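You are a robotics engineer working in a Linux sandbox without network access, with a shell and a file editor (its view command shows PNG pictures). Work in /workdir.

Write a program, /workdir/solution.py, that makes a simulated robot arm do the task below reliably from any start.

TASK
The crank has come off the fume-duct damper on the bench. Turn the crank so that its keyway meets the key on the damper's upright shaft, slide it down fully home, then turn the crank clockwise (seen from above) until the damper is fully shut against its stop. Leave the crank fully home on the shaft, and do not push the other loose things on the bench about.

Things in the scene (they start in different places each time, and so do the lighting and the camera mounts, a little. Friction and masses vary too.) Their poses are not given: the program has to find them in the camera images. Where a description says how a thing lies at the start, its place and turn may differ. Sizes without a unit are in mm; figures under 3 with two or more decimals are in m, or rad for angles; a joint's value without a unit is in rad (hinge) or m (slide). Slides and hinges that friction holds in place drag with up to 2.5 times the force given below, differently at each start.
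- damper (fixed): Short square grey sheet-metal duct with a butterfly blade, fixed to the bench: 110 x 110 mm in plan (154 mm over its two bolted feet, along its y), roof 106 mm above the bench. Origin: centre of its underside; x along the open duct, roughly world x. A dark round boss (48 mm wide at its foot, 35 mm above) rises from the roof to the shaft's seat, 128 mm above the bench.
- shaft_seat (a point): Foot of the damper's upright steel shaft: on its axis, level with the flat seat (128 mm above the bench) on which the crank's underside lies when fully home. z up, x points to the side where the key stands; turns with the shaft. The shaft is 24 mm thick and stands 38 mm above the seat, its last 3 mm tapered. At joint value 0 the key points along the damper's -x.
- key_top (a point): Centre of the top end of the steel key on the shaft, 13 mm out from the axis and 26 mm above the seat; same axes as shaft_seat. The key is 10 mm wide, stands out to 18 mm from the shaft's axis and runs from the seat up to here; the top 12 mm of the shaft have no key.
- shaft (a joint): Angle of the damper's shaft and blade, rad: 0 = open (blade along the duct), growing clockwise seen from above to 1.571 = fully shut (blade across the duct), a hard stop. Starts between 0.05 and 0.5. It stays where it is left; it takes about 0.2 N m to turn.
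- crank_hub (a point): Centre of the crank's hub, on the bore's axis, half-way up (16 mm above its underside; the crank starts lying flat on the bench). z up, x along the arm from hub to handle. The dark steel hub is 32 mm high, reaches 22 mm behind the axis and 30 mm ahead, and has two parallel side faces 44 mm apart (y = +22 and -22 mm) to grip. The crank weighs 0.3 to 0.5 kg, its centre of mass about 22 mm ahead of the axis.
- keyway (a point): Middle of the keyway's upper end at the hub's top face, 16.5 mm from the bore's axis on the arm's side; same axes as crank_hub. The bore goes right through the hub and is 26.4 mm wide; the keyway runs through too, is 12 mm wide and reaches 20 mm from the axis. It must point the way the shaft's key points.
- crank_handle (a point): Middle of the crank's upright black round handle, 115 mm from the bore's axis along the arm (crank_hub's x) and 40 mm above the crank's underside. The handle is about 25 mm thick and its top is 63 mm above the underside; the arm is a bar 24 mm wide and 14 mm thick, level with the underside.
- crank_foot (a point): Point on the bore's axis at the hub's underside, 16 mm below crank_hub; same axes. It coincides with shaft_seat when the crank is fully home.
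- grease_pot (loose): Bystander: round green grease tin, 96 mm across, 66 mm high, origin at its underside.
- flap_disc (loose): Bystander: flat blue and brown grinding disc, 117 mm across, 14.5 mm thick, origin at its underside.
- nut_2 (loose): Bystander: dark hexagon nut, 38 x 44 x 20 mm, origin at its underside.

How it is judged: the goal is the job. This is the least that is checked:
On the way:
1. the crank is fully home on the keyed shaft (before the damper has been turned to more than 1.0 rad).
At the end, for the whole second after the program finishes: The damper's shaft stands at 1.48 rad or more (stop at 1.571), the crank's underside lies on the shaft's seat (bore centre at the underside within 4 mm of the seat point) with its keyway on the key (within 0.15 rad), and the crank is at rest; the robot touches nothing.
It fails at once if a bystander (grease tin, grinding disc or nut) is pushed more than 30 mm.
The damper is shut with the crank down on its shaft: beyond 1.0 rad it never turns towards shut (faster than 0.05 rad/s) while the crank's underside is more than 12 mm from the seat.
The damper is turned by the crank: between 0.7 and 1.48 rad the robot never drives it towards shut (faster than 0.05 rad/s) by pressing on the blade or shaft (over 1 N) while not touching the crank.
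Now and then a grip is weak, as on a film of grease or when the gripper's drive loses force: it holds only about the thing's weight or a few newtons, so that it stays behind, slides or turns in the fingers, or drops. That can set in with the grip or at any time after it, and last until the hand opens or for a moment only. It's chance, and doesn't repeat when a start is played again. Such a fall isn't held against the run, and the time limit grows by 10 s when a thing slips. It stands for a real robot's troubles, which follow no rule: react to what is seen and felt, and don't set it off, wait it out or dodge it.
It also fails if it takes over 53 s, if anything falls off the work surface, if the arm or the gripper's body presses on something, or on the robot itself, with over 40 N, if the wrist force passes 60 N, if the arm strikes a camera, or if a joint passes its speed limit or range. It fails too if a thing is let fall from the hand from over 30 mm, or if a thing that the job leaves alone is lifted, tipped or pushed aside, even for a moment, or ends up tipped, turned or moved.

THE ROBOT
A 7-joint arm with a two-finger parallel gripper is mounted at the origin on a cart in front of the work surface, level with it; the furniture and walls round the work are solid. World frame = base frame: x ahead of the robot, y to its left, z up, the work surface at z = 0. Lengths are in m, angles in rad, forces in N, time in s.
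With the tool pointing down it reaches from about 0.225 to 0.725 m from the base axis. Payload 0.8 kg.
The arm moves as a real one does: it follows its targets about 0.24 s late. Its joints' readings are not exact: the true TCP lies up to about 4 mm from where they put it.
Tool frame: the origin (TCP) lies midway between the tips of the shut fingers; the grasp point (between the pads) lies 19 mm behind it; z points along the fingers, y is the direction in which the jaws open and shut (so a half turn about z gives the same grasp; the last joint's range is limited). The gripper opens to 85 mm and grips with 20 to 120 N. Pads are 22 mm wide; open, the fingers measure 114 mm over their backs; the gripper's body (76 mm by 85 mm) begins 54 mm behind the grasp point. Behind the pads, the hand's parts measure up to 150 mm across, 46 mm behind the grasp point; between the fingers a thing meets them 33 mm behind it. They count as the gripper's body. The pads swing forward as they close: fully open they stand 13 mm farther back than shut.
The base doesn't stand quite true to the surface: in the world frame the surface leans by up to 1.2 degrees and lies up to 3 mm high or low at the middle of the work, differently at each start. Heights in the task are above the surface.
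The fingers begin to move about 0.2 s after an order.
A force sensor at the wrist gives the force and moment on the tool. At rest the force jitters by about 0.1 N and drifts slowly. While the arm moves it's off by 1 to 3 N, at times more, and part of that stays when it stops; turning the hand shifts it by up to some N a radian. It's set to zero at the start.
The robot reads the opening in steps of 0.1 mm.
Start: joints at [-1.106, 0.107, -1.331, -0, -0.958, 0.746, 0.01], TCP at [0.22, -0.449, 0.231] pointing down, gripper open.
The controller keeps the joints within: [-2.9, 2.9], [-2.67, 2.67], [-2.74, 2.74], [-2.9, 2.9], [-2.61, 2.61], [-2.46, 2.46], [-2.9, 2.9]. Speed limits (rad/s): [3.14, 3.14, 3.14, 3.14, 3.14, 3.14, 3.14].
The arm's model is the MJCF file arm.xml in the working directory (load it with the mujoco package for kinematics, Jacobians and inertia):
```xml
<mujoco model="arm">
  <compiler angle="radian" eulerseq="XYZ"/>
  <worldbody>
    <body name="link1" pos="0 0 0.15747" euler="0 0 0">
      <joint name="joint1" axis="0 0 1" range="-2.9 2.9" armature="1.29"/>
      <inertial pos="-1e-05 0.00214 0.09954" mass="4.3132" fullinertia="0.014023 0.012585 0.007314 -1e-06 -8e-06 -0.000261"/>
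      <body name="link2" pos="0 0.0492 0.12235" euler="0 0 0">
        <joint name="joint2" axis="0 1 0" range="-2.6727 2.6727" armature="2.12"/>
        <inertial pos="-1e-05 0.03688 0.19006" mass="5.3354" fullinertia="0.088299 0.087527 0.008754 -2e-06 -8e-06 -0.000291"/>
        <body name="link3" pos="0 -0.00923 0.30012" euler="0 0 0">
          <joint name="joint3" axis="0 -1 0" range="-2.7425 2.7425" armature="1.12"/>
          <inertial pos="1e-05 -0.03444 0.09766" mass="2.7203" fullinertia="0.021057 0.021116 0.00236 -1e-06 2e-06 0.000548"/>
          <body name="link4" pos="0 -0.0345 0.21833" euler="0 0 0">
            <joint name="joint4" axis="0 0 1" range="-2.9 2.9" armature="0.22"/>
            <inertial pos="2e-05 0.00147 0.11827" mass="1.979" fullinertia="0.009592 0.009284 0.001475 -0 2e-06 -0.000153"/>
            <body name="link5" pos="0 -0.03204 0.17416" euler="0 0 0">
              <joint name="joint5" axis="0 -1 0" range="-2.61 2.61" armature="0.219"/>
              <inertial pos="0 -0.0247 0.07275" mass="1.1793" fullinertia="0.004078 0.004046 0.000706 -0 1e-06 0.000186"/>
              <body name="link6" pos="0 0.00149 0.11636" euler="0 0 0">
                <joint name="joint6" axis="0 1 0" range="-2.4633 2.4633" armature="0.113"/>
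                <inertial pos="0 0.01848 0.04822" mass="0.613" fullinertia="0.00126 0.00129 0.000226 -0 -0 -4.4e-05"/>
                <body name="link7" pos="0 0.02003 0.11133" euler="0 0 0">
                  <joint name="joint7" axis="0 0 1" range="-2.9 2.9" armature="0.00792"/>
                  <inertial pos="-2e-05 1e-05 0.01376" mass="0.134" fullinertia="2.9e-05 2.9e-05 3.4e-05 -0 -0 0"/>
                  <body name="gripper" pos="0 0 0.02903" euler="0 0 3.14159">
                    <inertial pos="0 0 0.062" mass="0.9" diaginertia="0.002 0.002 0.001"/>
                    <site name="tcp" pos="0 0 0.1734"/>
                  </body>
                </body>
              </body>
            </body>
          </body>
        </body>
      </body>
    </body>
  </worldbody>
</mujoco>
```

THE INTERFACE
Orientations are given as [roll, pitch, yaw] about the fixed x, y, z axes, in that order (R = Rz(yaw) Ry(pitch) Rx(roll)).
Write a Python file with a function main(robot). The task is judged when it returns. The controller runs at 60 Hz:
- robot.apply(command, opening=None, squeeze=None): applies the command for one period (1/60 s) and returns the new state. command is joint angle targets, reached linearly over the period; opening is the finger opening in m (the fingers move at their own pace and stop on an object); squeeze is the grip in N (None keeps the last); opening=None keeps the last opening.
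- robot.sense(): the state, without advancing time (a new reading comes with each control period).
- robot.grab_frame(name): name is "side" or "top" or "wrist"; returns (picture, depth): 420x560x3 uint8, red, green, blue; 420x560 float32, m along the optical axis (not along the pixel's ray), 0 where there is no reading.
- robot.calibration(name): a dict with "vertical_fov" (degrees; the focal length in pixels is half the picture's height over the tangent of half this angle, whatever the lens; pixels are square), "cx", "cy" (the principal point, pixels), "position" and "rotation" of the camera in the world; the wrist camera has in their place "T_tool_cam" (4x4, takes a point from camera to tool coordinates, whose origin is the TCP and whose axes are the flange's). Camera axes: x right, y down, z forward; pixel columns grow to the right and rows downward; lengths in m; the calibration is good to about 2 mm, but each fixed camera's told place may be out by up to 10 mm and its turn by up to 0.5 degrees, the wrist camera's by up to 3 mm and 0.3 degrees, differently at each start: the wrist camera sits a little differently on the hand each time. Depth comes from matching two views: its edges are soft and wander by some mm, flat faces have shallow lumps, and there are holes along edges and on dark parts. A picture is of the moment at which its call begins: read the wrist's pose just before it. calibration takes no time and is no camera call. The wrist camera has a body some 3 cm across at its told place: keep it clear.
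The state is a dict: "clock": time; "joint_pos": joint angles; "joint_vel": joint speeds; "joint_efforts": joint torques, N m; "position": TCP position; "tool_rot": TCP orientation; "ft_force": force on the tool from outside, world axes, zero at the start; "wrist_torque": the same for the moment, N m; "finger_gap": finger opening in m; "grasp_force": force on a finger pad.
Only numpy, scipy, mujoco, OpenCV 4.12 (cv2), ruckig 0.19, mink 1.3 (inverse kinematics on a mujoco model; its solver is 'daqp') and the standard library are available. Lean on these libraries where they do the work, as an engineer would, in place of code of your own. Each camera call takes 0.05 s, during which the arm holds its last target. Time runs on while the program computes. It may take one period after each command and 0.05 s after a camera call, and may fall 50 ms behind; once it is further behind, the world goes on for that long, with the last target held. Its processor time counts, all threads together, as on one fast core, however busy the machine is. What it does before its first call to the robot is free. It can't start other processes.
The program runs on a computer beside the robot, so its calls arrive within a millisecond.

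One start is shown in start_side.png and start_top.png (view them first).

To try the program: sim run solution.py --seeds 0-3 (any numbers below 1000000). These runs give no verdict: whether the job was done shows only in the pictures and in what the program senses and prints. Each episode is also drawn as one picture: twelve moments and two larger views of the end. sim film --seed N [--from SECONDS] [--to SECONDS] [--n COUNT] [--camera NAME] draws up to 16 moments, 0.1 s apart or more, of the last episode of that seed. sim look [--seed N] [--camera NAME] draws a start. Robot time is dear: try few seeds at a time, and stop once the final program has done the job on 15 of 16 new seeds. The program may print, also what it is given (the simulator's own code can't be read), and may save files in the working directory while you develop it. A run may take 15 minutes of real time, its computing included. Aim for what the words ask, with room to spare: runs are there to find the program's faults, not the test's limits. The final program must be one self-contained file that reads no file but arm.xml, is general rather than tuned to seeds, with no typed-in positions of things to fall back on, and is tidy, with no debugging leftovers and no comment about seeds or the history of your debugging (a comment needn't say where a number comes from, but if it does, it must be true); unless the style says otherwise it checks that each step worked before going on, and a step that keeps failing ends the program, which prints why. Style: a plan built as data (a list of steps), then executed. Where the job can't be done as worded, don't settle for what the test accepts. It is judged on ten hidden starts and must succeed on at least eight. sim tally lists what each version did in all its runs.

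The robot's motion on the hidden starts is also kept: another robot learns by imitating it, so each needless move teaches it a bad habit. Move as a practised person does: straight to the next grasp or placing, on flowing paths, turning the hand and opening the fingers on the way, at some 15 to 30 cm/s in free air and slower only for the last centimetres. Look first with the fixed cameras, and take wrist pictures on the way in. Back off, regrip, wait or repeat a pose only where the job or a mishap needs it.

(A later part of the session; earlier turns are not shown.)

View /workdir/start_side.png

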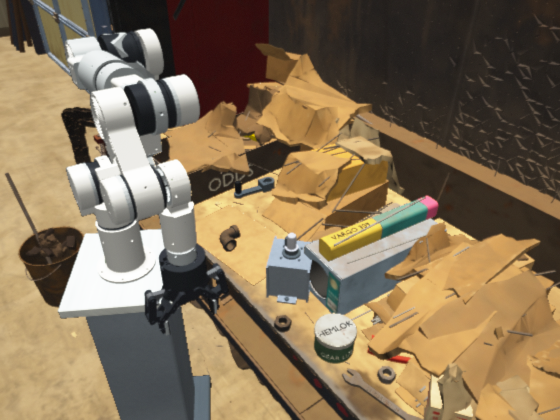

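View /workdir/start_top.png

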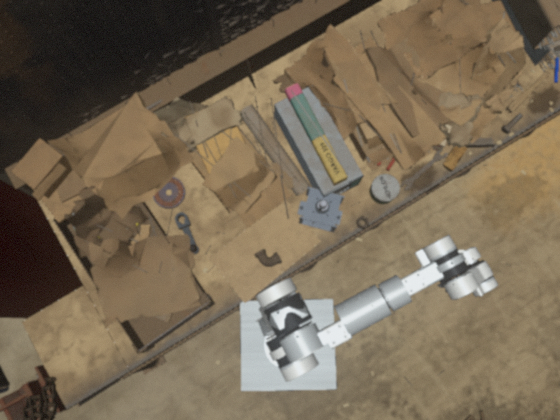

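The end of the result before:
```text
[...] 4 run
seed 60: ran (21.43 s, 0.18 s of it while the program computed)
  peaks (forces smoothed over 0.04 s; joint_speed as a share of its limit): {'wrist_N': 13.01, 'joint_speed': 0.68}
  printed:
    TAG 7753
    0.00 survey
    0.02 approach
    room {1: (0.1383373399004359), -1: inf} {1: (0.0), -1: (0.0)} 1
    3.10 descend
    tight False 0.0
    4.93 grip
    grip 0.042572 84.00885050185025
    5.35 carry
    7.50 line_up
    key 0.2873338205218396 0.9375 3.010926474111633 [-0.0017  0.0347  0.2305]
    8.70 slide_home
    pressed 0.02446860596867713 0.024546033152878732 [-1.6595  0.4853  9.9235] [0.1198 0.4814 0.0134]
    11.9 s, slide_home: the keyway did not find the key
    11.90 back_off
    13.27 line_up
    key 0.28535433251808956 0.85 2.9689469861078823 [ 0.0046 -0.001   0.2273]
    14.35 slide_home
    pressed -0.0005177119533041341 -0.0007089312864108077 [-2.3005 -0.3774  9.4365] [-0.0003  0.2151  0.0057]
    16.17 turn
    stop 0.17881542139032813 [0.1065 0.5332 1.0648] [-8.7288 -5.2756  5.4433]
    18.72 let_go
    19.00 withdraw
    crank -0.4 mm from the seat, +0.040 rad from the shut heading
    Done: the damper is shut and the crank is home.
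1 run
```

```bash
cd /workdir; python show.py 7753 9.3 12 6 | cut -c1-190
```

```text
9.30 [429.79 -14.83 169.60] cmd- [-0.30 -0.29 -7.68] yaw 0.015 j7 -0.041 e-0.000 F [ 0.52  5.22 -4.49] M [-0.09 -0.06  0.08] gap 42.6 84
9.40 [429.75 -14.84 166.39] cmd- [-0.26 -0.26 -7.67] yaw 0.016 j7 -0.041 e-0.000 F [ 0.68  5.04 -4.21] M [-0.09 -0.06  0.08] gap 42.6 84
9.50 [429.53 -14.84 163.01] cmd- [-0.04 -0.26 -7.50] yaw 0.015 j7 -0.041 e-0.000 F [ 0.65  5.29 -4.35] M [-0.09 -0.05  0.08] gap 42.6 84
9.60 [429.60 -14.84 159.81] cmd- [-0.11 -0.25 -7.49] yaw 0.015 j7 -0.041 e0.000 F [ 0.82  5.43 -4.98] M [-0.08 -0.07  0.08] gap 42.6 84
9.70 [429.76 -14.86 159.24] cmd- [-0.28 -0.22  0.07] yaw 0.016 j7 -0.042 e0.000 F [-1.70  5.23  7.20] M [0.04 0.50 0.10] gap 42.7 85
9.85 [429.87 -14.88 158.92] cmd- [-0.71 -0.54  1.29] yaw 0.017 j7 -0.042 e-0.030 F [-3.02  5.88 12.64] M [0.16 0.77 0.10] gap 42.7 86
9.95 [429.90 -14.85 159.01] cmd- [-1.08 -0.90  2.18] yaw 0.026 j7 -0.052 e-0.051 F [-2.31  5.72  7.70] M [0.13 0.55 0.09] gap 42.7 86
10.05 [429.96 -14.81 159.22] cmd- [-1.33 -1.27  2.50] yaw 0.045 j7 -0.071 e-0.063 F [-0.57  6.01  3.88] M [0.20 0.25 0.08] gap 42.7 85
10.15 [430.17 -15.01 159.44] cmd- [-1.60 -1.45  2.40] yaw 0.070 j7 -0.096 e-0.068 F [ 0.78  6.35 -0.25] M [ 0.19 -0.05  0.07] gap 42.7 85
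10.25 [429.46 -15.98 159.59] cmd- [-0.89 -0.89  2.03] yaw 0.097 j7 -0.125 e-0.071 F [ 1.11  5.63 -2.31] M [-0.02 -0.15  0.07] gap 42.7 84
10.35 [428.82 -16.63 159.67] cmd- [-0.24 -0.65  1.55] yaw 0.126 j7 -0.155 e-0.072 F [ 1.26  5.91 -3.60] M [-0.09 -0.25  0.08] gap 42.6 84
10.45 [428.88 -17.07 159.69] cmd- [-0.27 -0.62  1.03] yaw 0.155 j7 -0.185 e-0.072 F [ 2.19  5.37 -4.39] M [-0.09 -0.29  0.08] gap 42.6 84
10.55 [428.94 -17.45 159.71] cmd- [-0.35  0.03  0.51] yaw 0.185 j7 -0.216 e-0.021 F [ 2.10  5.30 -4.37] M [-0.08 -0.31  0.07] gap 42.6 84
10.65 [428.98 -17.67 159.71] cmd- [-0.41  0.67  0.01] yaw 0.200 j7 -0.232 e0.026 F [ 1.93  5.58 -4.54] M [-0.08 -0.33  0.08] gap 42.6 84
10.75 [428.94 -17.54 159.73] cmd- [-0.37  0.95 -0.50] yaw 0.196 j7 -0.227 e0.052 F [ 1.41  6.27 -5.16] M [-0.02 -0.33  0.08] gap 42.6 84
10.85 [428.94 -17.46 159.90] cmd- [-0.37  1.28 -1.17] yaw 0.176 j7 -0.208 e0.064 F [ 1.52  6.58 -4.71] M [ 0.03 -0.32  0.08] gap 42.6 84
10.95 [428.89 -17.13 159.95] cmd- [-0.29  1.36 -1.73] yaw 0.151 j7 -0.182 e0.069 F [ 1.04  6.18 -5.32] M [ 0.03 -0.28  0.09] gap 42.6 84
11.05 [428.85 -16.80 159.72] cmd- [-0.22  1.45 -2.00] yaw 0.123 j7 -0.153 e0.071 F [ 1.63  5.68 -3.69] M [-0.02 -0.26  0.07] gap 42.6 84
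11.15 [428.81 -16.45 159.60] cmd- [-0.14  1.50 -2.34] yaw 0.094 j7 -0.123 e0.072 F [ 0.78  5.02 -2.13] M [-0.10 -0.18  0.08] gap 42.6 84
11.25 [428.79 -16.14 159.54] cmd- [-0.06  1.60 -2.61] yaw 0.065 j7 -0.092 e0.072 F [ 1.14  5.02 -0.73] M [-0.15 -0.12  0.10] gap 42.7 84
11.35 [428.78 -15.82 159.50] cmd- [ 0.01  1.69 -2.74] yaw 0.035 j7 -0.062 e0.073 F [1.07 3.53 0.53] M [-0.16 -0.07  0.08] gap 42.7 84
11.45 [428.79 -15.49 159.46] cmd- [ 0.09  1.77 -2.79] yaw 0.005 j7 -0.031 e0.073 F [0.72 3.96 0.63] M [-0.20 -0.04  0.09] gap 42.7 84
11.55 [428.79 -15.14 159.41] cmd- [ 0.18  1.82 -2.80] yaw -0.025 j7 0.000 e0.073 F [0.93 3.88 1.52] M [-0.21 -0.03  0.09] gap 42.7 84
11.65 [428.80 -14.80 159.36] cmd- [ 0.27  1.88 -2.75] yaw -0.055 j7 0.031 e0.073 F [0.50 3.27 1.03] M [-0.20  0.00  0.08] gap 42.7 84
11.75 [428.84 -14.47 159.30] cmd- [ 0.36  1.94 -2.72] yaw -0.085 j7 0.062 e0.073 F [0.07 3.63 0.59] M [-0.21 -0.01  0.08] gap 42.7 84
11.85 [428.86 -14.05 159.19] cmd- [ 0.46  1.92 -2.71] yaw -0.115 j7 0.093 e0.073 F [ 0.84  3.87 -0.41] M [-0.21 -0.04  0.08] gap 42.7 84
11.95 [428.86 -13.22 158.09] cmd- [ 0.52  1.28 -1.62] yaw -0.145 j7 0.124 e0.057 F [ 1.92  4.24 -5.13] M [-0.09 -0.27  0.07] gap 42.6 84
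```

```bash
cd /workdir; python - <<'E'
s=open('part3.py').read()
def sub(a,b,new):
    global s
    i=s.index(a); j=s.index(b,i); s=s[:i]+new+s[j:]
sub('        walls = y[','            cover[side] =','''        bins = np.arange(0.03, 0.12, 0.003)
        room, cover, height = {}, {}, {}
        for side in (1, -1):
            # A wall shows at two heights in the same place; a rod or the edge of a sheet does not.
            low, high = (np.histogram(side * y[(abs(x) < 0.015) & (abs(z - level) < 0.012)], bins)[0]
                         for level in (0.045, 0.075))
            room[side] = min(bins[1:][np.minimum(low, high) > 1], default=np.inf)
''')
s=s.replace("picture.cloud(2) - hand","picture.cloud(1) - hand").replace("np.minimum(low, high) > 1]","np.minimum(low, high) > 3]")
s=s.replace("side = direction(self.seat, self.crank) + direction","side = 0.15 * direction(self.seat, self.crank) + direction")
s=s.replace("for end in (0.22, -0.22):","for end in (0.22, -0.26):")
open('part3.py','w').write(s)
E
cat > t9.py <<'E'
from t3 import *
exec(open('part2.py').read()); exec(open('part3.py').read())
for f in sorted(glob.glob('data/run*')):
    tag=f[9:13]; P=pics(tag); d=pickle.load(open(f,'rb'))
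    i=next(i for i,p in enumerate(d['pics']) if p[1]['clock']>2.6)
    j=Job.__new__(Job); c=P[0].cloud(1); j.bench=fit_bench(c[::7]); j.clutter=HeightMap(c); j.on_shaft=j.bumped=False; j.sidestep=0
    import io,contextlib
    with contextlib.redirect_stdout(io.StringIO()):
        j.sight_from_above(P[0],[UPRIGHT]); e=j.crank; j.sight_crank(P[i],.04,np.arange(-15,16,5)); j.clutter.error=(j.crank-e)[:2]
    print(tag,j.crank[[0,1,5]],end=' '); t=time.process_time()
    try: j.judge_room(P[i]); print('        ->',j.sidestep,j.tight,round(time.process_time()-t,3))
    except StepFailed: print('        -> cramped')
E
python t9.py | sed 's/np.float64//g' | paste - - | sed -E 's/([0-9]\.[0-9]{3})[0-9]+/\1/g'
```

```text
0400 [0.526 0.308 2.618 ] room {1: inf, -1: inf} {1: (0.0), -1: (0.0)} -1	        -> 0 False 0.045
1166 [0.371 0.337 5.792] room {1: (0.117), -1: inf} {1: (0.0), -1: (0.0)} 1	        -> 0 False 0.052
1789 [0.406 0.266  2.190] room {1: inf, -1: inf} {1: (0.0), -1: (0.0)} 1	        -> 0 False 0.034
1824 [0.390 0.261 1.115] room {1: inf, -1: (0.108)} {1: (0.0), -1: (0.0)} 1	        -> 0 False 0.046
1898 [0.366 0.327 5.562] room {1: inf, -1: inf} {1: (0.0), -1: (0.0)} 1	        -> 0 False 0.05
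4021 [0.506 0.294 2.383] room {1: inf, -1: inf} {1: (0.0), -1: (0.0)} 1	        -> 0 False 0.034
4182 [0.443 0.274 1.905] room {1: inf, -1: inf} {1: (0.0), -1: (0.0)} 1	        -> 0 False 0.046
4713 [0.398 0.265 0.868] room {1: inf, -1: (0.096)} {1: (0.0), -1: (0.0)} 1	        -> 0 False 0.046
4852 [0.408 0.270 0.312] room {1: inf, -1: (0.087)} {1: (0.0), -1: (0.0)} -1	        -> 0 False 0.048
5327 [0.400 0.269 2.454] room {1: inf, -1: inf} {1: (0.0), -1: (0.0)} 1	        -> 0 False 0.048
5552 [0.395 0.248  0.297] room {1: inf, -1: (0.108)} {1: (0.0), -1: (0.0)} 1	        -> 0 False 0.046
6081 [0.355 0.313 6.108] room {1: (0.102), -1: inf} {1: (0.0), -1: (0.0)} 1	        -> 0 False 0.033
6133 [0.343 0.342 5.944] room {1: (0.069), -1: inf} {1: (0.12), -1: (0.04)} 1	        -> -0.015 True 0.046
6360 [0.363  0.331 5.801] room {1: (0.111), -1: inf} {1: (0.0), -1: (0.0)} 1	        -> 0 False 0.049
6589 [0.448 0.394  3.837] room {1: inf, -1: (0.054)} {1: (0.0), -1: (0.0)} -1	        -> cramped
6710 [0.352 0.333 0.018] room {1: inf, -1: inf} {1: (0.6), -1: (0.0)} 1	        -> -0.015 True 0.033
7477 [0.440 0.362 3.802] room {1: inf, -1: (0.069)} {1: (0.0), -1: (0.04)} -1	        -> 0.015 True 0.034
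7753 [0.383  0.270 1.305] room {1: inf, -1: inf} {1: (0.0), -1: (0.0)} 1	        -> 0 False 0.034
8766 [0.409 0.252 0.654] room {1: inf, -1: (0.075)} {1: (0.0), -1: (0.0)} -1	        -> 0 True 0.034
8837 [0.364  0.270 0.823] room {1: inf, -1: inf} {1: (0.04), -1: (0.0)} 1	        -> 0 False 0.034
8864 [0.447 0.365 3.891] room {1: inf, -1: (0.051)} {1: (0.0), -1: (0.0)} -1	        -> cramped
9091 [0.416 0.332 6.055] room {1: inf, -1: inf} {1: (0.0), -1: (0.0)} 1	        -> 0 False 0.048
9136 [0.427 0.258 2.560] room {1: inf, -1: inf} {1: (0.0), -1: (0.0)} -1	        -> 0 False 0.033
9298 [0.344  0.295 0.027] room {1: inf, -1: inf} {1: (0.6), -1: (0.0)} 1	        -> -0.015 True 0.063
9668 [0.425 0.377 4.519] room {1: inf, -1: inf} {1: (0.0), -1: (0.28)} -1	        -> 0 True 0.046
9750 [0.492 0.322 3.766] room {1: inf, -1: (0.111)} {1: (0.0), -1: (0.0)} 1	        -> 0 False 0.034
9937 [0.397 0.243 1.880] room {1: inf, -1: inf} {1: (0.0), -1: (0.0)} 1	        -> 0 False 0.034
```

```bash
cd /workdir; python - <<'E'
s=open('part3.py').read()
def sub(a,b,new):
    global s
    i=s.index(a); j=s.index(b,i); s=s[:i]+new+s[j:]
sub('        x, y, z = ((picture','            cover[side] =','''        points = (picture.cloud(2) - hand[:3]) @ matrix(hand)[:3, :3]
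        cells = np.linspace(-0.015, 0.015, 4), np.linspace(-0.12, 0.12, 81)
        # A wall shows at two heights in the same place; a rod or the edge of a sheet does not.
        low, high = (np.histogram2d(*points[abs(points[:, 2] - level) < 0.011, :2].T, cells)[0]
                     for level in (0.043, 0.081))
        walls = cells[1][np.nonzero(np.minimum(low, high) > 1)[1]] + 0.0015
        room, cover, height = {}, {}, {}
        for side in (1, -1):
            room[side] = min(side * walls[side * walls > 0.03], default=np.inf)
''')
open('part3.py','w').write(s)
E
python t9.py | sed 's/np.float64//g' | paste - - | sed -E 's/([0-9]\.[0-9]{3})[0-9]+/\1/g'
```

```text
0400 [0.526 0.308 2.618 ] room {1: inf, -1: inf} {1: (0.0), -1: (0.0)} -1	        -> 0 False 0.003
1166 [0.371 0.337 5.792] room {1: (0.115), -1: inf} {1: (0.0), -1: (0.0)} 1	        -> 0 False 0.015
1789 [0.406 0.266  2.190] room {1: inf, -1: inf} {1: (0.0), -1: (0.0)} 1	        -> 0 False 0.016
1824 [0.390 0.261 1.115] room {1: inf, -1: (0.106)} {1: (0.0), -1: (0.0)} 1	        -> 0 False 0.015
1898 [0.366 0.327 5.562] room {1: inf, -1: inf} {1: (0.0), -1: (0.0)} 1	        -> 0 False 0.012
4021 [0.506 0.294 2.383] room {1: inf, -1: inf} {1: (0.0), -1: (0.0)} 1	        -> 0 False 0.003
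4182 [0.443 0.274 1.905] room {1: inf, -1: inf} {1: (0.0), -1: (0.0)} 1	        -> 0 False 0.003
4713 [0.398 0.265 0.868] room {1: inf, -1: inf} {1: (0.0), -1: (0.0)} 1	        -> 0 False 0.015
4852 [0.408 0.270 0.312] room {1: inf, -1: (0.085)} {1: (0.0), -1: (0.0)} -1	        -> 0 False 0.015
5327 [0.400 0.269 2.454] room {1: inf, -1: inf} {1: (0.0), -1: (0.0)} 1	        -> 0 False 0.015
5552 [0.395 0.248  0.297] room {1: inf, -1: (0.112)} {1: (0.0), -1: (0.0)} 1	        -> 0 False 0.015
6081 [0.355 0.313 6.108] room {1: (0.106), -1: inf} {1: (0.0), -1: (0.0)} 1	        -> 0 False 0.015
6133 [0.343 0.342 5.944] room {1: (0.082), -1: inf} {1: (0.12), -1: (0.04)} 1	        -> 0 True 0.015
6360 [0.363  0.331 5.801] room {1: (0.109), -1: inf} {1: (0.0), -1: (0.0)} 1	        -> 0 False 0.015
6589 [0.448 0.394  3.837] room {1: inf, -1: (0.052)} {1: (0.0), -1: (0.0)} -1	        -> cramped
6710 [0.352 0.333 0.018] room {1: inf, -1: inf} {1: (0.6), -1: (0.0)} 1	        -> -0.015 True 0.015
7477 [0.440 0.362 3.802] room {1: inf, -1: (0.073)} {1: (0.0), -1: (0.04)} -1	        -> 0.015 True 0.015
7753 [0.383  0.270 1.305] room {1: inf, -1: inf} {1: (0.0), -1: (0.0)} 1	        -> 0 False 0.015
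8766 [0.409 0.252 0.654] room {1: inf, -1: (0.076)} {1: (0.0), -1: (0.0)} -1	        -> 0 True 0.015
8837 [0.364  0.270 0.823] room {1: inf, -1: (0.118)} {1: (0.04), -1: (0.0)} 1	        -> 0 False 0.003
8864 [0.447 0.365 3.891] room {1: inf, -1: (0.067)} {1: (0.0), -1: (0.0)} -1	        -> 0.015 True 0.003
9091 [0.416 0.332 6.055] room {1: (0.118), -1: inf} {1: (0.0), -1: (0.0)} 1	        -> 0 False 0.015
9136 [0.427 0.258 2.560] room {1: inf, -1: inf} {1: (0.0), -1: (0.0)} -1	        -> 0 False 0.015
9298 [0.344  0.295 0.027] room {1: inf, -1: inf} {1: (0.6), -1: (0.0)} 1	        -> -0.015 True 0.015
9668 [0.425 0.377 4.519] room {1: inf, -1: inf} {1: (0.0), -1: (0.28)} -1	        -> 0 True 0.015
9750 [0.492 0.322 3.766] room {1: inf, -1: inf} {1: (0.0), -1: (0.0)} 1	        -> 0 False 0.015
9937 [0.397 0.243 1.880] room {1: inf, -1: inf} {1: (0.0), -1: (0.0)} 1	        -> 0 False 0.015
```

```bash
cd /workdir; cat > t10.py <<'E'
from t3 import *
W=np.zeros((600,1200,3),np.uint8)
for tag in ['8864','6589','8766','4852','1824','9091']:
    for p in pics(tag)[1:]:
        if p.eye[2]>1 or p.eye[1]<.15: continue
        c=p.cloud(1); a=(c[:,:2]-[.46,.197])@[.805,.593]; n=(c[:,:2]-[.46,.197])@[-.593,.805]
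        k=(a>.0)&(a<.1); u=((.3-n[k])*2000).astype(int); v=((.28-c[k,2])*2000).astype(int); g=(u>=0)&(v>=0)&(u<1200)&(v<600); W[v[g],u[g]]=255
for z in (0,.05,.1,.15,.2): cv2.putText(W,str(z),(0,int((.28-z)*2000)),0,.6,(0,255,255)); cv2.line(W,(0,int((.28-z)*2000)),(1200,int((.28-z)*2000)),(0,255,255))
cv2.imwrite('pics/a.png',W)
E
python t10.py
```

View /workdir/pics/a.png

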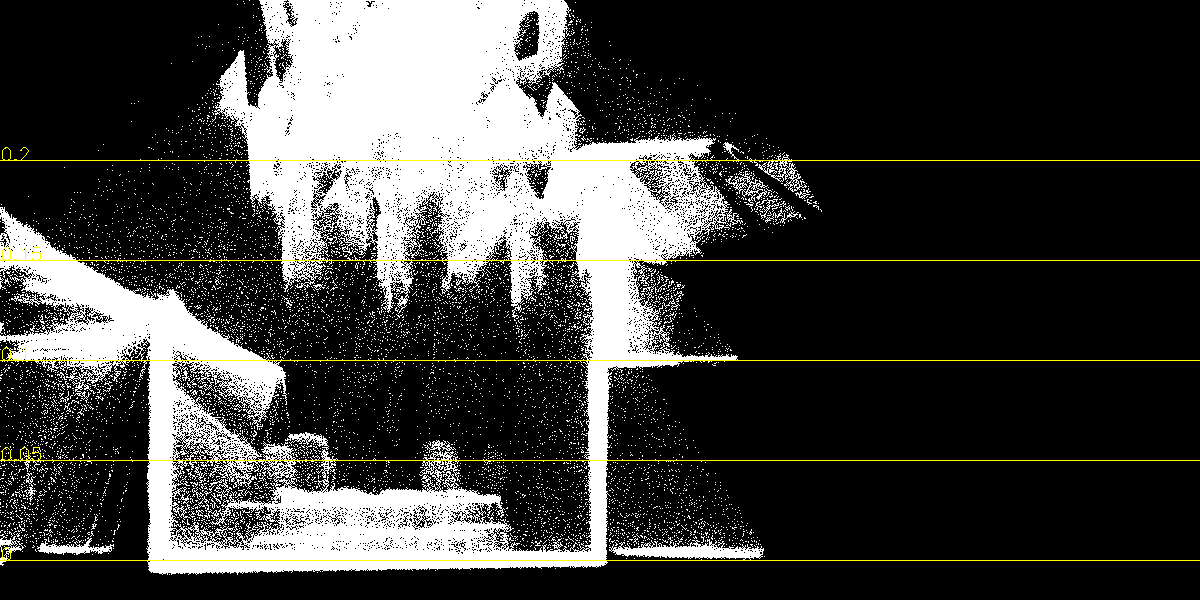

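```bash
cd /workdir; python - <<'E'
s=open('part3.py').read()
def sub(a,b,new):
    global s
    i=s.index(a); j=s.index(b,i); s=s[:i]+new+s[j:]
s=s.replace('''        room, cover, height = {}, {}, {}
''','''        across = at_height(np.zeros(81), cells[1], 0)
        walls = np.r_[walls, cells[1][self.clutter.under(hand, across) > hand[2] + 0.16]]
        room, cover, height = {}, {}, {}
''')
s=s.replace('''        self.tight = room[side] < KNUCKLE + 0.01 or max(cover.values()) > 0.2
''','''        if room[side] < KNUCKLE + 0.01:
            self.slow_from = max(0.09, self.clutter.under(hand, KNUCKLES).max() - hand[2] - 0.05)
        elif max(cover.values()) > 0.2 or self.clutter.under(hand, CAMERA).max() > hand[2] + 0.14:
            self.slow_from = 0.09
''')
s=s.replace("        self.tight = self.bumped = False\n","        self.slow_from = LAST_OF_THE_WAY\n        self.bumped = False\n")
s=s.replace("self.sidestep, self.tight, arm.opening = 0.0, False, OPEN","self.sidestep, self.slow_from, arm.opening = 0.0, LAST_OF_THE_WAY, OPEN")
sub("        slow_from, slow = ","\n\n        def aim","        slow_from = min(self.slow_from, arm.goal[2] - self.grip_pose()[2])\n        print('tight', slow_from, self.sidestep)  #DEV")
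s=s.replace("self.lower_to(self.grip_pose(), slow)","self.lower_to(self.grip_pose(), 0.055 if slow_from > LAST_OF_THE_WAY else 0.07)")
s=s.replace("HOME = 0.0025","LAST_OF_THE_WAY = 0.035  # how high above its grip the hand slows down, where there is room\nHOME = 0.0025")
s=s.replace("LOAD = ","CAMERA = footprint(0.02, 0.02, x=-0.066)\nLOAD = ")
open('part3.py','w').write(s)
E
sed -i 's/j.tight,/getattr(j,"slow_from",0),/' t9.py; python t9.py | sed 's/np.float64//g' | paste - - | sed -E 's/([0-9]\.[0-9]{3})[0-9]+/\1/g' | grep -v -e '-> 0 0 '
cat part1.py part2.py part3.py | grep -v '#DEV' > solution.py; sed -n '/^# -* motion/,$p' solution.py
```

```text
0400 [0.526 0.308 2.618 ] room {1: inf, -1: (0.077)} {1: (0.0), -1: (0.0)} -1	        -> 0 0.161 0.003
4021 [0.506 0.294 2.383] room {1: inf, -1: (0.093)} {1: (0.0), -1: (0.0)} 1	        -> 0 0.09 0.003
6133 [0.343 0.342 5.944] room {1: (0.082), -1: inf} {1: (0.12), -1: (0.04)} 1	        -> 0 0.09 0.003
6589 [0.448 0.394  3.837] room {1: inf, -1: (0.052)} {1: (0.0), -1: (0.0)} -1	        -> cramped
6710 [0.352 0.333 0.018] room {1: inf, -1: inf} {1: (0.6), -1: (0.0)} 1	        -> -0.015 0.09 0.003
7477 [0.440 0.362 3.802] room {1: inf, -1: (0.073)} {1: (0.0), -1: (0.04)} -1	        -> 0.015 0.09 0.015
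8766 [0.409 0.252 0.654] room {1: inf, -1: (0.076)} {1: (0.0), -1: (0.0)} -1	        -> 0 0.147 0.015
8864 [0.447 0.365 3.891] room {1: inf, -1: (0.067)} {1: (0.0), -1: (0.0)} -1	        -> 0.015 0.09 0.018
9136 [0.427 0.258 2.560] room {1: inf, -1: inf} {1: (0.0), -1: (0.0)} -1	        -> 0 0.09 0.015
9298 [0.344  0.295 0.027] room {1: inf, -1: inf} {1: (0.6), -1: (0.0)} 1	        -> -0.015 0.09 0.015
9668 [0.425 0.377 4.519] room {1: inf, -1: inf} {1: (0.0), -1: (0.28)} -1	        -> 0 0.09 0.015
9750 [0.492 0.322 3.766] room {1: (0.075), -1: inf} {1: (0.0), -1: (0.0)} 1	        -> 0 0.155 0.003
# ---------------------------------------------------------------- motion

PERIOD = 1 / 60
RAMP = 0.5  # time in which a long move gets up to speed; successive moves overlap by it
WRIST_LIMIT = 2.86
HAND_TO_TOOL = np.diag([-1.0, 1.0, -1.0, 1.0])

Leg = namedtuple("Leg", "start profile change")


class Arm:
    """Moves the hand along the sum of overlapping straight legs, which rounds the corners."""

    def __init__(self, robot):
        model = mujoco.MjModel.from_xml_path("arm.xml")
        model.jnt_range[6] = -WRIST_LIMIT - 0.015, WRIST_LIMIT + 0.015
        self.ik = mink.Configuration(model)
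        self.limits = [mink.ConfigurationLimit(model)]
        self.tcp_task = mink.FrameTask("tcp", "site", position_cost=1.0, orientation_cost=1.0)
        self.posture = mink.PostureTask(model, 0.003 * np.array([0, 1, 1, 1, 1, 1, 0]))
        self.robot, self.state = robot, robot.sense()
        self.ik.update(self.state["joint_pos"])
        self.posture.set_target(self.state["joint_pos"])
        self.time, self.legs = 0.0, []
        self.base = self.pose
        self.opening, self.squeeze = None, None
        self.watch = None  # called after every period
        self.yielding = False
        self.wrench, self.zero = np.zeros(6), np.zeros(6)

    def _tool(self):
        T = np.eye(4)
        T[:3, :3] = Rotation.from_euler("xyz", self.state["tool_rot"]).as_matrix()
        T[:3, 3] = self.state["position"]
        return T

    @property
    def pose(self):
        joints = self.state["joint_pos"]
        return pose_of(self._tool() @ HAND_TO_TOOL, near=joints[0] - joints[6] + np.pi)

    @property
    def goal(self):
        return self.base + sum(leg.change for leg in self.legs)

    @property
    def remaining(self):
        return max([leg.start + leg.profile.duration - self.time for leg in self.legs], default=0.0)

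    @property
    def force(self):
        return (self.wrench - self.zero)[:3]

    @property
    def moment(self):
        return (self.wrench - self.zero)[3:]

    @property
    def gap(self):
        return self.state["finger_gap"]

    def tare(self):
        self.zero = self.wrench.copy()

    def move(self, goal, speed=0.28, turn_rate=1.6, ramp=RAMP):
        """Start a leg from the present goal to a new one, on top of those under way."""
        change = goal - self.goal
        rate = 1 / max(np.linalg.norm(change[:3]) / speed, abs(change[3:]).max() / turn_rate, ramp)
        limits = InputParameter(1)
        limits.current_position, limits.target_position = [0.0], [1.0]
        limits.max_velocity = [rate]
        limits.max_acceleration = [rate / (0.65 * ramp)]
        limits.max_jerk = [rate / (0.65 * ramp) / (0.35 * ramp)]
        profile = Trajectory(1)
        Ruckig(1).calculate(limits, profile)
        self.legs.append(Leg(self.time, profile, change))

    def target(self, lead=0.0):
        return self.base + sum(leg.change * leg.profile.at_time(self.time + lead - leg.start)[0][0]
                               for leg in self.legs)

    def halt(self, axes=slice(None)):
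        """Drop all legs, and along `axes` also the way by which the arm lags its target."""
        self.base, self.legs = self.target(), []
        self.base[axes] = self.pose[axes]

    def brake(self):
        """Drop all legs and come to rest smoothly, a little farther along the way."""
        here = self.target()
        coast = (self.target(PERIOD) - here) / PERIOD * 0.1
        self.base, self.legs = here, []
        self.move(here + coast, ramp=0.1)

    def press(self, newtons, give=0.001):
        """For one period, move up or down to keep a force from below; `give` is in m/s per N."""
        self.base[2] += give * np.clip(self.force[2] - newtons, -5, 15) * PERIOD

    def _give_way(self):
        """Drift with a sideways push on the fingers. Its moment at the wrist shows it best."""
        push = np.array([-self.moment[1], self.moment[0]])
        size = np.linalg.norm(push)
        if size > 0.3:
            self.base[:2] += push / size * min(0.006 * (size - 0.3), 0.006) * PERIOD

    def tick(self, lead=0.0):
        self.time += PERIOD
        self.base = self.base + sum(leg.change for leg in self.legs
                                    if self.time >= leg.start + leg.profile.duration)
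        self.legs = [leg for leg in self.legs if self.time < leg.start + leg.profile.duration]
        if self.yielding:
            self._give_way()
        self.tcp_task.set_target(mink.SE3.from_matrix(matrix(self.target(lead)) @ HAND_TO_TOOL))
        for _ in range(2):
            step = mink.solve_ik(self.ik, [self.tcp_task, self.posture], 1.0, "daqp",
                                 damping=1e-4, limits=self.limits)
            self.ik.integrate_inplace(step, 1.0)
        self.state = self.robot.apply(self.ik.q.copy(), self.opening, self.squeeze)
        reading = np.r_[self.state["ft_force"], self.state["wrist_torque"]]
        self.wrench += 0.5 * (reading - self.wrench)
        if self.watch:
            self.watch()

    def run(self, until=lambda: False, early=-0.3):
        """Go on until `until()` holds (True), or until `early` seconds before the legs end."""
        end = self.time + self.remaining - early
        while not until():
            if self.time >= end:
                return False
            self.tick()
        return True

    def wait(self, seconds, until=lambda: False):
        return self.run(until, early=self.remaining - seconds)

    def picture(self, name="wrist"):
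        """Take a picture without stopping: the held target is that of the middle of the hold."""
        self.tick(lead=1.5 * PERIOD)
        calibration = self.robot.calibration(name)
        if name == "wrist":
            T = self._tool() @ calibration["T_tool_cam"]
        else:
            T = np.eye(4)
            T[:3, :3] = Rotation.from_euler("xyz", calibration["rotation"]).as_matrix()
            T[:3, 3] = calibration["position"]
        frame = self.robot.grab_frame(name)
        self.time += 3 * PERIOD
        return Picture(frame, calibration, T)


def wrist_heading(pose):
    """The heading at which the last joint is in the middle of its range, at this place."""
    return np.arctan2(pose[1], pose[0]) + 0.011 + np.pi


def reachable(pose):
    """`pose` with the nearest heading that the last joint allows."""
    middle = wrist_heading(pose)
    return np.r_[pose[:5], middle + np.clip(wrap(pose[5] - middle), -WRIST_LIMIT, WRIST_LIMIT)]


def raised(pose, z):
    return np.r_[pose[:2], z, pose[3:]]


def distance(a, b):
    return np.hypot(*(a[:2] - b[:2]))


def direction(a, b):
    return (b[:2] - a[:2]) / distance(a, b)


# ---------------------------------------------------------------- the job

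GRIP_X, GRIP_Z = 0.014, 0.004  # the TCP in the crank's frame: in the middle of the hub's flats
OPEN, WIDE_OPEN, SQUEEZE = 0.064, 0.085, 80.0
SIDESTEP = 0.015  # how far off centre the wide open fingers can go down round the hub
KNUCKLE = 0.074  # half the hand's greatest width
LAST_OF_THE_WAY = 0.035  # how high above its grip the hand slows down, where there is room
HOME = 0.0025  # the most that a crank which is fully home may seem to stand above the seat
STOP_MOMENT = 1.0  # N m; twice what the stiffest shaft takes
WORK_MIDDLE, WORK_REACH = (0.42, 0.0), (0.3, 0.6)  # the part of the bench in front of the arm
ALL_TURNS = np.arange(0, 360, 10)


def footprint(half_x, half_y, x=0.0, y=0.0):
    return at_height(*grid(half_x, half_y, 0.01), 0).reshape(-1, 3) + (x, y, 0)


FINGERS = footprint(0.03, 0.06)
KNUCKLES = footprint(0.03, 0.09)
CAMERA = footprint(0.02, 0.02, x=-0.066)
LOAD = np.vstack([FINGERS, footprint(0.09, 0.03, x=0.04)])


class Job:
    """The steps, and what is known so far. `seat` has the key's heading."""

    def __init__(self, robot):
        self.arm = Arm(robot)
        self.overview = self.clutter = self.bench = self.damper = self.seat = self.crank = None
        self.held = None  # the crank's frame in the hand's frame
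        self.on_shaft = False
        self.handle_side = 0  # where a toppled crank's handle points
        self.near_side = 0  # the side of the crank on which there is less room
        self.sidestep = 0.0
        self.slow_from = LAST_OF_THE_WAY
        self.bumped = False

    # ---- where the hand should be

    def grip_pose(self):
        return reachable(offset(self.crank, GRIP_X, self.sidestep, GRIP_Z))

    def judge_room(self, picture):
        """See whether the hand's knuckles fit beside the hub.

        Close to a wall, or under something that may hide one, the hand goes down slowly and
        off centre; closing the fingers then draws the crank to the middle of the hand.
        """
        hand = offset(self.crank, GRIP_X)
        points = (picture.cloud(2) - hand[:3]) @ matrix(hand)[:3, :3]
        cells = np.linspace(-0.015, 0.015, 4), np.linspace(-0.12, 0.12, 81)
        # A wall shows at two heights in the same place; a rod or the edge of a sheet does not.
        low, high = (np.histogram2d(*points[abs(points[:, 2] - level) < 0.011, :2].T, cells)[0]
                     for level in (0.043, 0.081))
        walls = cells[1][np.nonzero(np.minimum(low, high) > 1)[1]] + 0.0015
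        across = at_height(np.zeros(81), cells[1], 0)
        walls = np.r_[walls, cells[1][self.clutter.under(hand, across) > hand[2] + 0.16]]
        room, cover, height = {}, {}, {}
        for side in (1, -1):
            room[side] = min(side * walls[side * walls > 0.03], default=np.inf)
            cover[side] = np.mean(self.clutter.under(hand, footprint(0.02, 0.02, y=side * 0.04)) > hand[2] + 0.07)
            height[side] = np.mean(self.clutter.under(hand, footprint(0.02, 0.02, y=side * 0.06)))
        side = self.near_side = min((1, -1), key=lambda s: (min(room[s], 0.09), -height[s]))
        if self.bumped or room[side] < KNUCKLE - SIDESTEP + 0.003:
            raise StepFailed("cramped", "there is no room for the hand beside the hub")
        if room[side] < KNUCKLE or cover[side] - cover[-side] > 0.5:
            self.sidestep = -side * SIDESTEP
        if room[side] < KNUCKLE + 0.01:
            self.slow_from = max(0.09, self.clutter.under(hand, KNUCKLES).max() - hand[2] - 0.05)
        elif max(cover.values()) > 0.2 or self.clutter.under(hand, CAMERA).max() > hand[2] + 0.14:
            self.slow_from = 0.09

    def hand_for(self, crank):
        return reachable(pose_of(matrix(crank) @ np.linalg.inv(self.held), crank[5]))

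    def held_crank(self, hand):
        return pose_of(matrix(hand) @ self.held, hand[5])

    def lift(self):
        """The held crank's height above the seat, by the joints."""
        return self.held_crank(self.arm.pose)[2] - self.seat[2]

    def about_shaft(self, hand, angle):
        """`hand` swung about the held crank's bore, anticlockwise seen from above."""
        bore = self.held_crank(hand)[:3]
        R = Rotation.from_rotvec(angle * matrix(self.seat)[:3, 2]).as_matrix()
        swing = np.block([[R, (bore - R @ bore)[:, None]], [np.zeros(3), 1]])
        return pose_of(swing @ matrix(hand), hand[5] + angle)

    def past_shut(self, heading):
        return wrap(self.damper[5] + np.pi - SHUT - heading)

    def travel(self, goal, outline):
        """Start for `goal`, or for a place above it that clears the clutter on the way."""
        arm = self.arm
        if distance(arm.goal, goal) < 0.03 and abs(arm.goal[5] - goal[5]) < 0.3:
            height = max(goal[2] - 0.06, arm.goal[2])
        else:
            height = max(goal[2], self.clutter.highest_on_way(arm.goal, goal, outline) + 0.025)
        if height > arm.goal[2] + 0.03:
            arm.move(raised(arm.goal, height))
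            arm.run(early=RAMP)
        arm.move(raised(goal, height))

    def lower_to(self, goal, speed):
        """The last of the way down, stopping at a touch."""
        arm = self.arm
        arm.tare()
        arm.move(goal, speed=speed, ramp=0.25)
        if arm.run(lambda: np.linalg.norm(arm.force) > 9, early=-0.05):
            arm.halt()
            arm.base[2] += 0.01
            self.bumped = True
            raise StepFailed("lost", "the hand met something on its way down")

    # ---- what the cameras and fingers tell

    def sight_shaft(self, picture):
        """Measure damper, shaft and key; False if the picture does not show them."""
        guess = on_plane(fit_bench(picture.cloud(5)), self.damper[:2], 0, self.damper[5])
        damper = find_damper(picture, guess, (0.04, 0.04), 0.003, np.radians(np.arange(-24, 25, 6)))
        seat = fit_shaft(picture, offset(guess if damper is None else damper, z=SEAT))
        if seat is None:
            return False
        roof, support = fit_outline(picture, offset(seat, z=ROOF - SEAT), ROOF_OUTLINE, (0.007, 0.004, 0.002))
        heading = roof[5] if support > 0.4 else seat[5]
        key = fit_key(picture, seat, heading + np.pi - np.arange(-0.15, SHUT + 0.15, 0.04))
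        self.damper = np.r_[offset(seat, z=-SEAT)[:5], heading]
        self.seat = np.r_[seat[:5], self.seat[5] if key is None else key]
        return key is not None

    def sight_crank(self, picture, reach, turns):
        """Update the pose of an upright crank; False if it is not about where it should be."""
        if self.on_shaft:
            crank = find_crank_on_shaft(picture, self.seat)
        else:
            guess = on_plane(fit_bench(picture.cloud(5)), self.crank[:2], 0, self.crank[5])
            seen = find_crank(picture, guess, (reach, reach), 0.003, np.radians(turns), 0.008)
            crank = refine_crank(picture, seen.pose) if seen.score > 0.33 else None
        if crank is not None:
            self.crank = crank
        return crank is not None

    def sight_from_above(self, picture, lies):
        middle = on_plane(self.bench, WORK_MIDDLE, 0, 0)
< truncated lines 330-375 >
... if self.damper is None or not self.sight_from_above(self.overview, [UPRIGHT]):
            raise StepFailed("unsurveyed", "the overhead camera does not show both damper and crank")
        self.seat = offset(self.damper, z=SEAT, turn=np.pi - np.mean(START_ANGLES))

    def approach(self):
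        """Go to the crank, opening and turning the hand on the way, and see exactly where it is."""
        arm, expected = self.arm, self.crank
        self.sidestep, self.slow_from, arm.opening = 0.0, LAST_OF_THE_WAY, OPEN
        self.travel(offset(self.grip_pose(), z=0.08 if self.on_shaft else 0.17), FINGERS)
        arm.run(early=0.3)
        picture = arm.picture()
        if not self.sight_crank(picture, 0.04, np.arange(-15, 16, 5)):
            raise StepFailed("lost", "the crank is not where it was expected")
        if not self.clutter.error.any():
            error = (self.crank - expected) * (1, 1, 1, 0, 0, 0)
            self.clutter.error, self.damper, self.seat = error[:2], self.damper + error, self.seat + error
        if not self.on_shaft:
            self.judge_room(picture)
        arm.opening = WIDE_OPEN if self.sidestep else OPEN
        arm.move(raised(self.grip_pose(), arm.goal[2]), ramp=0.25)

    def descend(self):
        """Come down round the hub; slowly for the last of the way, and wherever it is tight."""
        arm = self.arm
        slow_from = min(self.slow_from, arm.goal[2] - self.grip_pose()[2])

        def aim(height, **pace):
            arm.move(offset(self.grip_pose(), z=height), **pace)

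        aim(slow_from, speed=0.2)
        level = min(arm.pose[2] - 0.025, self.crank[2] + 0.15)
        if level > self.crank[2] + 0.11:
            arm.run(lambda: arm.pose[2] < level, early=0.3)
            self.sight_crank(arm.picture(), 0.015, np.arange(-5, 6, 5))
            aim(slow_from, ramp=0.15)
        arm.run(early=0.25)
        self.lower_to(self.grip_pose(), 0.055 if slow_from > LAST_OF_THE_WAY else 0.07)

    def grip(self):
        arm = self.arm
        arm.opening, arm.squeeze = 0.0, SQUEEZE
        arm.wait(0.9, lambda: arm.state["grasp_force"] > 0.8 * SQUEEZE)
        arm.wait(0.05)
        if not 0.038 < arm.gap < 0.050:
            raise StepFailed("lost", f"the fingers closed to {arm.gap * 1e3:.0f} mm, not on the hub's flats")
        # The jaws centre the hub, and about halve a turn that the wrist's limit has left over.
        held = pose_of(np.linalg.inv(matrix(arm.pose)) @ matrix(offset(self.crank, GRIP_X)), 0)
        self.held = matrix(offset(held * (1, 0, 1, 0, 0, 0.5), -GRIP_X))
        self.bumped, arm.watch, arm.yielding = False, self.feel_grip, self.on_shaft
        self.feel_grip()

    def beside_shaft(self, side):
        """The hand's pose with the crank high and to one side, where it leaves the shaft in view."""
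        crank = offset(self.seat, z=SHAFT_TOP + 0.04)
        crank[:2] += 0.05 * side / np.linalg.norm(side)
        return self.hand_for(crank)

    def carry(self):
        """Lift the crank and bring it next to the shaft, on the key's side."""
        if self.on_shaft:
            return
        arm = self.arm
        side = 0.15 * direction(self.seat, self.crank) + direction(self.seat, offset(self.seat, x=1))
        self.travel(self.beside_shaft(side), LOAD)
        arm.run(lambda: arm.pose[2] > arm.goal[2] - 0.03)
        self.sight_held(arm.picture())
        arm.run(early=0.25)

    def line_up(self):
        """Close in over the shaft, measuring shaft, key and the crank in the fingers on the way."""
        if self.on_shaft:
            return
        arm = self.arm

        def above(height):
            return self.hand_for(offset(self.seat, z=SHAFT_TOP + height))

        arm.move(above(0.025), speed=0.1, ramp=0.4)
        arm.wait(0.3)
        picture = arm.picture()
        self.sight_held(picture)
        if not self.sight_shaft(picture):
            raise StepFailed("missed", "the wrist camera does not show the shaft and its key")
        arm.move(above(0.008), speed=0.05, turn_rate=1.0, ramp=0.3)
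        arm.run(early=0.15)
        self.sight_held(arm.picture())
        arm.move(above(0.006), speed=0.05, ramp=0.15)
        arm.run(early=0.15)

    def press_down(self):
        """Lower the crank along the shaft until something bears it; returns its lift as seen."""
        arm = self.arm
        start = self.held_crank(arm.goal)
        arm.move(self.hand_for(offset(start, z=self.seat[2] - 0.005 - start[2])), speed=0.032, ramp=0.15)
        arm.run(lambda: arm.force[2] > 8)
        arm.halt(2)
        lift = crank_lift(arm.picture(), self.seat)
        return lift

    def feel_for_key(self):
        """Twist the crank to and fro, lightly pressed on the key's top, until the keyway takes it."""
        arm = self.arm
        level, angle = self.lift(), 0.0
        for end in (0.22, -0.26):
            while abs(end - angle) > 0.005:
                step = np.sign(end - angle) * 0.3 * PERIOD
                angle += step
                arm.base = self.about_shaft(arm.base, step)
                arm.press(6.0)
                arm.tick()
                if self.lift() < level - 0.002:
                    arm.halt(5)
                    return True
        return False

    def slide_home(self):
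        arm = self.arm
        if self.on_shaft and self.lift() < HOME:
            return
        if not self.on_shaft:
            arm.tare()
        arm.yielding = True
        lift = self.press_down()
        if lift is None or lift > SHAFT_TOP - 0.005:
            raise StepFailed("missed", "the bore missed the shaft")
        self.on_shaft = True
        if lift > HOME and lift > self.lift() + 0.004:
            raise StepFailed("lost", "the fingers slid down the hub")
        if lift > KEY_TOP - 0.005:
            if not self.feel_for_key():
                raise StepFailed("missed", "the keyway did not find the key")
            lift = self.press_down()
        if lift is None or lift > HOME:
            raise StepFailed("missed", "the crank stuck before it was home")

    def turn(self):
        """Turn clockwise, slowly for the last of the way, until the stop is felt; then ease off."""
        arm = self.arm
        rate, gap = 0.0, arm.gap
        while arm.moment[2] < STOP_MOMENT:
            past = self.past_shut(self.held_crank(arm.base)[5])
            if past > 0.4 or arm.gap > gap + 0.003:
                arm.halt(5)
                raise StepFailed("lost", "the crank turned in the fingers")
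            rate = min(rate + 3.0 * PERIOD, np.clip(0.25 + 4 * (0.1 - past), 0.25, 1.0))
            arm.base = self.about_shaft(arm.base, -rate * PERIOD)
            arm.press(5.0, give=0.0004)
            arm.tick()
        arm.halt(5)
        past = self.past_shut(self.held_crank(arm.pose)[5])
        # The keyway's play takes up this much, so the shaft stays at its stop.
        arm.move(self.about_shaft(arm.goal, 0.08), ramp=0.15)
        arm.run(early=0.0)
        if past < -0.06:
            raise StepFailed("lost", "the crank jammed before the damper was shut")

    def let_go(self):
        arm = self.arm
        arm.watch, arm.yielding = None, False
        arm.opening = OPEN
        arm.wait(0.8, lambda: arm.gap > 0.052)

    def withdraw(self):
        """Rise clear, and see that the crank is home and stands where the damper is shut."""
        arm = self.arm
        arm.move(offset(arm.goal, z=0.075), speed=0.2, ramp=0.4)
        arm.run(early=-0.2)
        crank = find_crank_on_shaft(arm.picture(), self.seat)
        if crank is None:
            raise StepFailed("lost", "the crank is not on the shaft")
        lift, past = crank[2] - self.seat[2], self.past_shut(crank[5])
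        print(f"crank {lift * 1e3:+.1f} mm from the seat, {past:+.3f} rad from the shut heading")
        if lift > HOME or past < -0.08:
            raise StepFailed("lost", "the crank is not home with the damper shut")

    # ---- steps that only a mishap calls for

    def settle(self):
        """Bring the opened fingers back round the hub."""
        self.arm.move(self.grip_pose(), speed=0.07, ramp=0.15)
        self.arm.run(early=0.0)

    def find_again(self):
        """Rise, and look for the crank on the shaft and on the bench below the hand."""
        arm = self.arm
        near_shaft = distance(arm.pose, self.seat) < 0.08
        height = self.seat[2] + SHAFT_TOP + 0.04 if near_shaft else self.damper[2] + 0.14
        arm.move(raised(arm.goal, max(arm.goal[2], height)), speed=0.2, ramp=0.4)
        arm.run(early=-0.2)
        picture = arm.picture()
        crank = find_crank_on_shaft(picture, self.seat)
        self.on_shaft = crank is not None
        if self.on_shaft:
            self.crank = crank
            return
        below = on_plane(fit_bench(picture.cloud(5)), arm.pose[:2], 0, 0)
        sightings = [find_crank(picture, below, (0.15, 0.15), 0.004, np.radians(ALL_TURNS), 0.008, lie) for lie in LIES]
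        sightings = [seen for seen in sightings if seen.score > (0.6 if seen.side else 0.4)]
        if not sightings:
            raise StepFailed("unseen", "the wrist camera does not show the crank")
        _, self.crank, self.handle_side = max(sightings, key=lambda seen: seen.score)
        if self.handle_side:
            self.crank = find_crank(picture, self.crank, (0.012, 0.012), 0.002, np.radians(np.arange(-9, 10, 3)),
                                    0.008, LIES[self.handle_side]).pose
            raise StepFailed("toppled", "the crank lies on its side")

    def look_from_above(self):
        """Find the crank among what has changed in the overhead picture, and go over it."""
        arm = self.arm

        def sighted():
            picture = arm.picture("top")
            change = cv2.blur(abs(picture.rgb - self.overview.rgb).sum(axis=-1), (3, 3))
            picture.rgb[change < 40] = np.median(picture.rgb[::4, ::4], axis=(0, 1))
            return self.sight_from_above(picture, LIES)

        if not sighted():
            aside = offset(self.damper, x=-0.15, y=-0.2, z=SEAT + SHAFT_TOP + 0.05)
            self.travel(np.r_[aside[:5], wrist_heading(aside)], FINGERS)
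            arm.run()
            if not sighted():
                raise StepFailed("unseen", "the crank is nowhere to be seen within reach")
        self.travel(reachable(offset(self.crank, x=0.03, z=0.18)), FINGERS)

    def draw_out(self):
        """Take the hub by its ends, with the hand's narrow side to the wall, and swing it clear."""
        arm, side = self.arm, self.near_side

        def by_ends(crank, height=0.0):
            return reachable(offset(crank, x=(HUB_FRONT - HUB_HALF) / 2, z=ARM_TOP + 0.001 + height, turn=side * np.pi / 2))

        self.bumped, arm.opening = False, OPEN + 0.008
        self.travel(by_ends(self.crank, 0.13), FINGERS)
        arm.run(early=0.2)
        arm.move(by_ends(self.crank, 0.075), speed=0.2, ramp=0.3)
        arm.run(early=0.2)
        self.lower_to(by_ends(self.crank), 0.055)
        arm.opening, arm.squeeze = 0.0, SQUEEZE / 2
        arm.wait(0.9, lambda: arm.state["grasp_force"] > 0.3 * SQUEEZE)
        self.crank = offset(offset(self.crank, x=HANDLE_X, turn=side * 0.26), x=-HANDLE_X)
        arm.move(by_ends(self.crank, 0.002), speed=0.07, ramp=0.25)
        arm.run(early=0.0)
        arm.opening = OPEN + 0.008
        arm.wait(0.8, lambda: arm.gap > OPEN)

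    def tip_upright(self):
        """Roll a toppled crank on to its underside, with shut fingertips pressed on the hub's upper flat."""
        arm, side = self.arm, self.handle_side
        arm.opening = 0.0
        touch = min((reachable(offset(self.crank, 0.016, side * 0.007, 2 * HUB_HALF, turn))
                     for turn in np.arange(4) * np.pi / 2),
                    key=lambda pose: (self.clutter.under(pose, KNUCKLES) > pose[2] + 0.04).mean()
                    + 0.02 * abs(pose[5] - arm.goal[5]))
        self.travel(offset(touch, z=0.12), FINGERS)
        arm.run(early=0.1)
        arm.move(offset(touch, z=0.05), speed=0.15, ramp=0.3)
        arm.run(early=0.2)
        arm.tare()
        arm.move(offset(touch, z=-0.01), speed=0.04, ramp=0.2)
        arm.run(lambda: arm.force[2] > 4)
        arm.halt(2)
        if abs(arm.pose[2] - touch[2]) < 0.008:
            arm.move(arm.goal + offset(self.crank, y=-side * 0.05) - self.crank, speed=0.04, ramp=0.2)
            while arm.remaining and np.linalg.norm(arm.force) < 25:
                arm.press(7.0)
                arm.tick()
            arm.brake()
        arm.move(offset(arm.goal, z=0.05), speed=0.15, ramp=0.3)
        arm.run(early=0.2)
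        arm.opening = OPEN

    def put_back(self):
        """Lay the crank down where it was picked up; a light grip lets it settle flat."""
        arm, place_ = self.arm, self.grip_pose()
        self.travel(offset(place_, z=0.16), LOAD)
        arm.run(early=0.2)
        arm.move(offset(place_, z=0.07), speed=0.2)
        arm.run(early=0.3)
        arm.tare()
        arm.watch, arm.squeeze = None, 20.0
        arm.move(place_, speed=0.05, ramp=0.25)
        arm.run(lambda: arm.force[2] > 15)
        arm.halt(2)

    def back_off(self):
        """Lift the crank off the shaft and draw back to measure shaft and key anew."""
        arm = self.arm
        self.on_shaft = arm.yielding = False
        arm.move(raised(arm.goal, self.hand_for(offset(self.seat, z=SHAFT_TOP + 0.04))[2]), speed=0.08, ramp=0.3)
        arm.run(early=0.3)
        arm.move(self.beside_shaft(direction(self.seat, offset(self.seat, x=1))), speed=0.15, ramp=0.3)
        arm.run(early=0.0)


PLAN = [Job.survey, Job.approach, Job.descend, Job.grip, Job.carry,
        Job.line_up, Job.slide_home, Job.turn, Job.let_go, Job.withdraw]

# For each mishap: the steps that put it right, and the step at which the plan goes on.
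REMEDIES = {
    "unsurveyed": ([], Job.survey),
    "weak": ([Job.let_go, Job.settle], Job.grip),
    "lost": ([Job.let_go, Job.find_again], Job.approach),
    "cramped": ([Job.draw_out], Job.approach),
    "unseen": ([Job.look_from_above, Job.find_again], Job.approach),
    "toppled": ([Job.tip_upright, Job.find_again], Job.approach),
    "askew": ([Job.put_back, Job.let_go, Job.find_again], Job.approach),
    "missed": ([Job.back_off], Job.line_up),
}
MAX_FAILURES = 4  # of any one step


def main(robot):
    job, steps, failures = Job(robot), list(PLAN), Counter()
    while steps:
        step = steps.pop(0)
        try:
            step(job)
        except StepFailed as failure:
            job.arm.brake()
            failures[step] += 1
            print(f"{job.arm.state['clock']:.1f} s, {step.__name__}: {failure}")
            if failures[step] == MAX_FAILURES:
                print(f"Giving up: {step.__name__} failed {MAX_FAILURES} times.")
                return
            remedy, resume = REMEDIES[failure.mishap]
            steps = remedy + PLAN[PLAN.index(resume):]
    print("Done: the damper is shut and the crank is home.")
```

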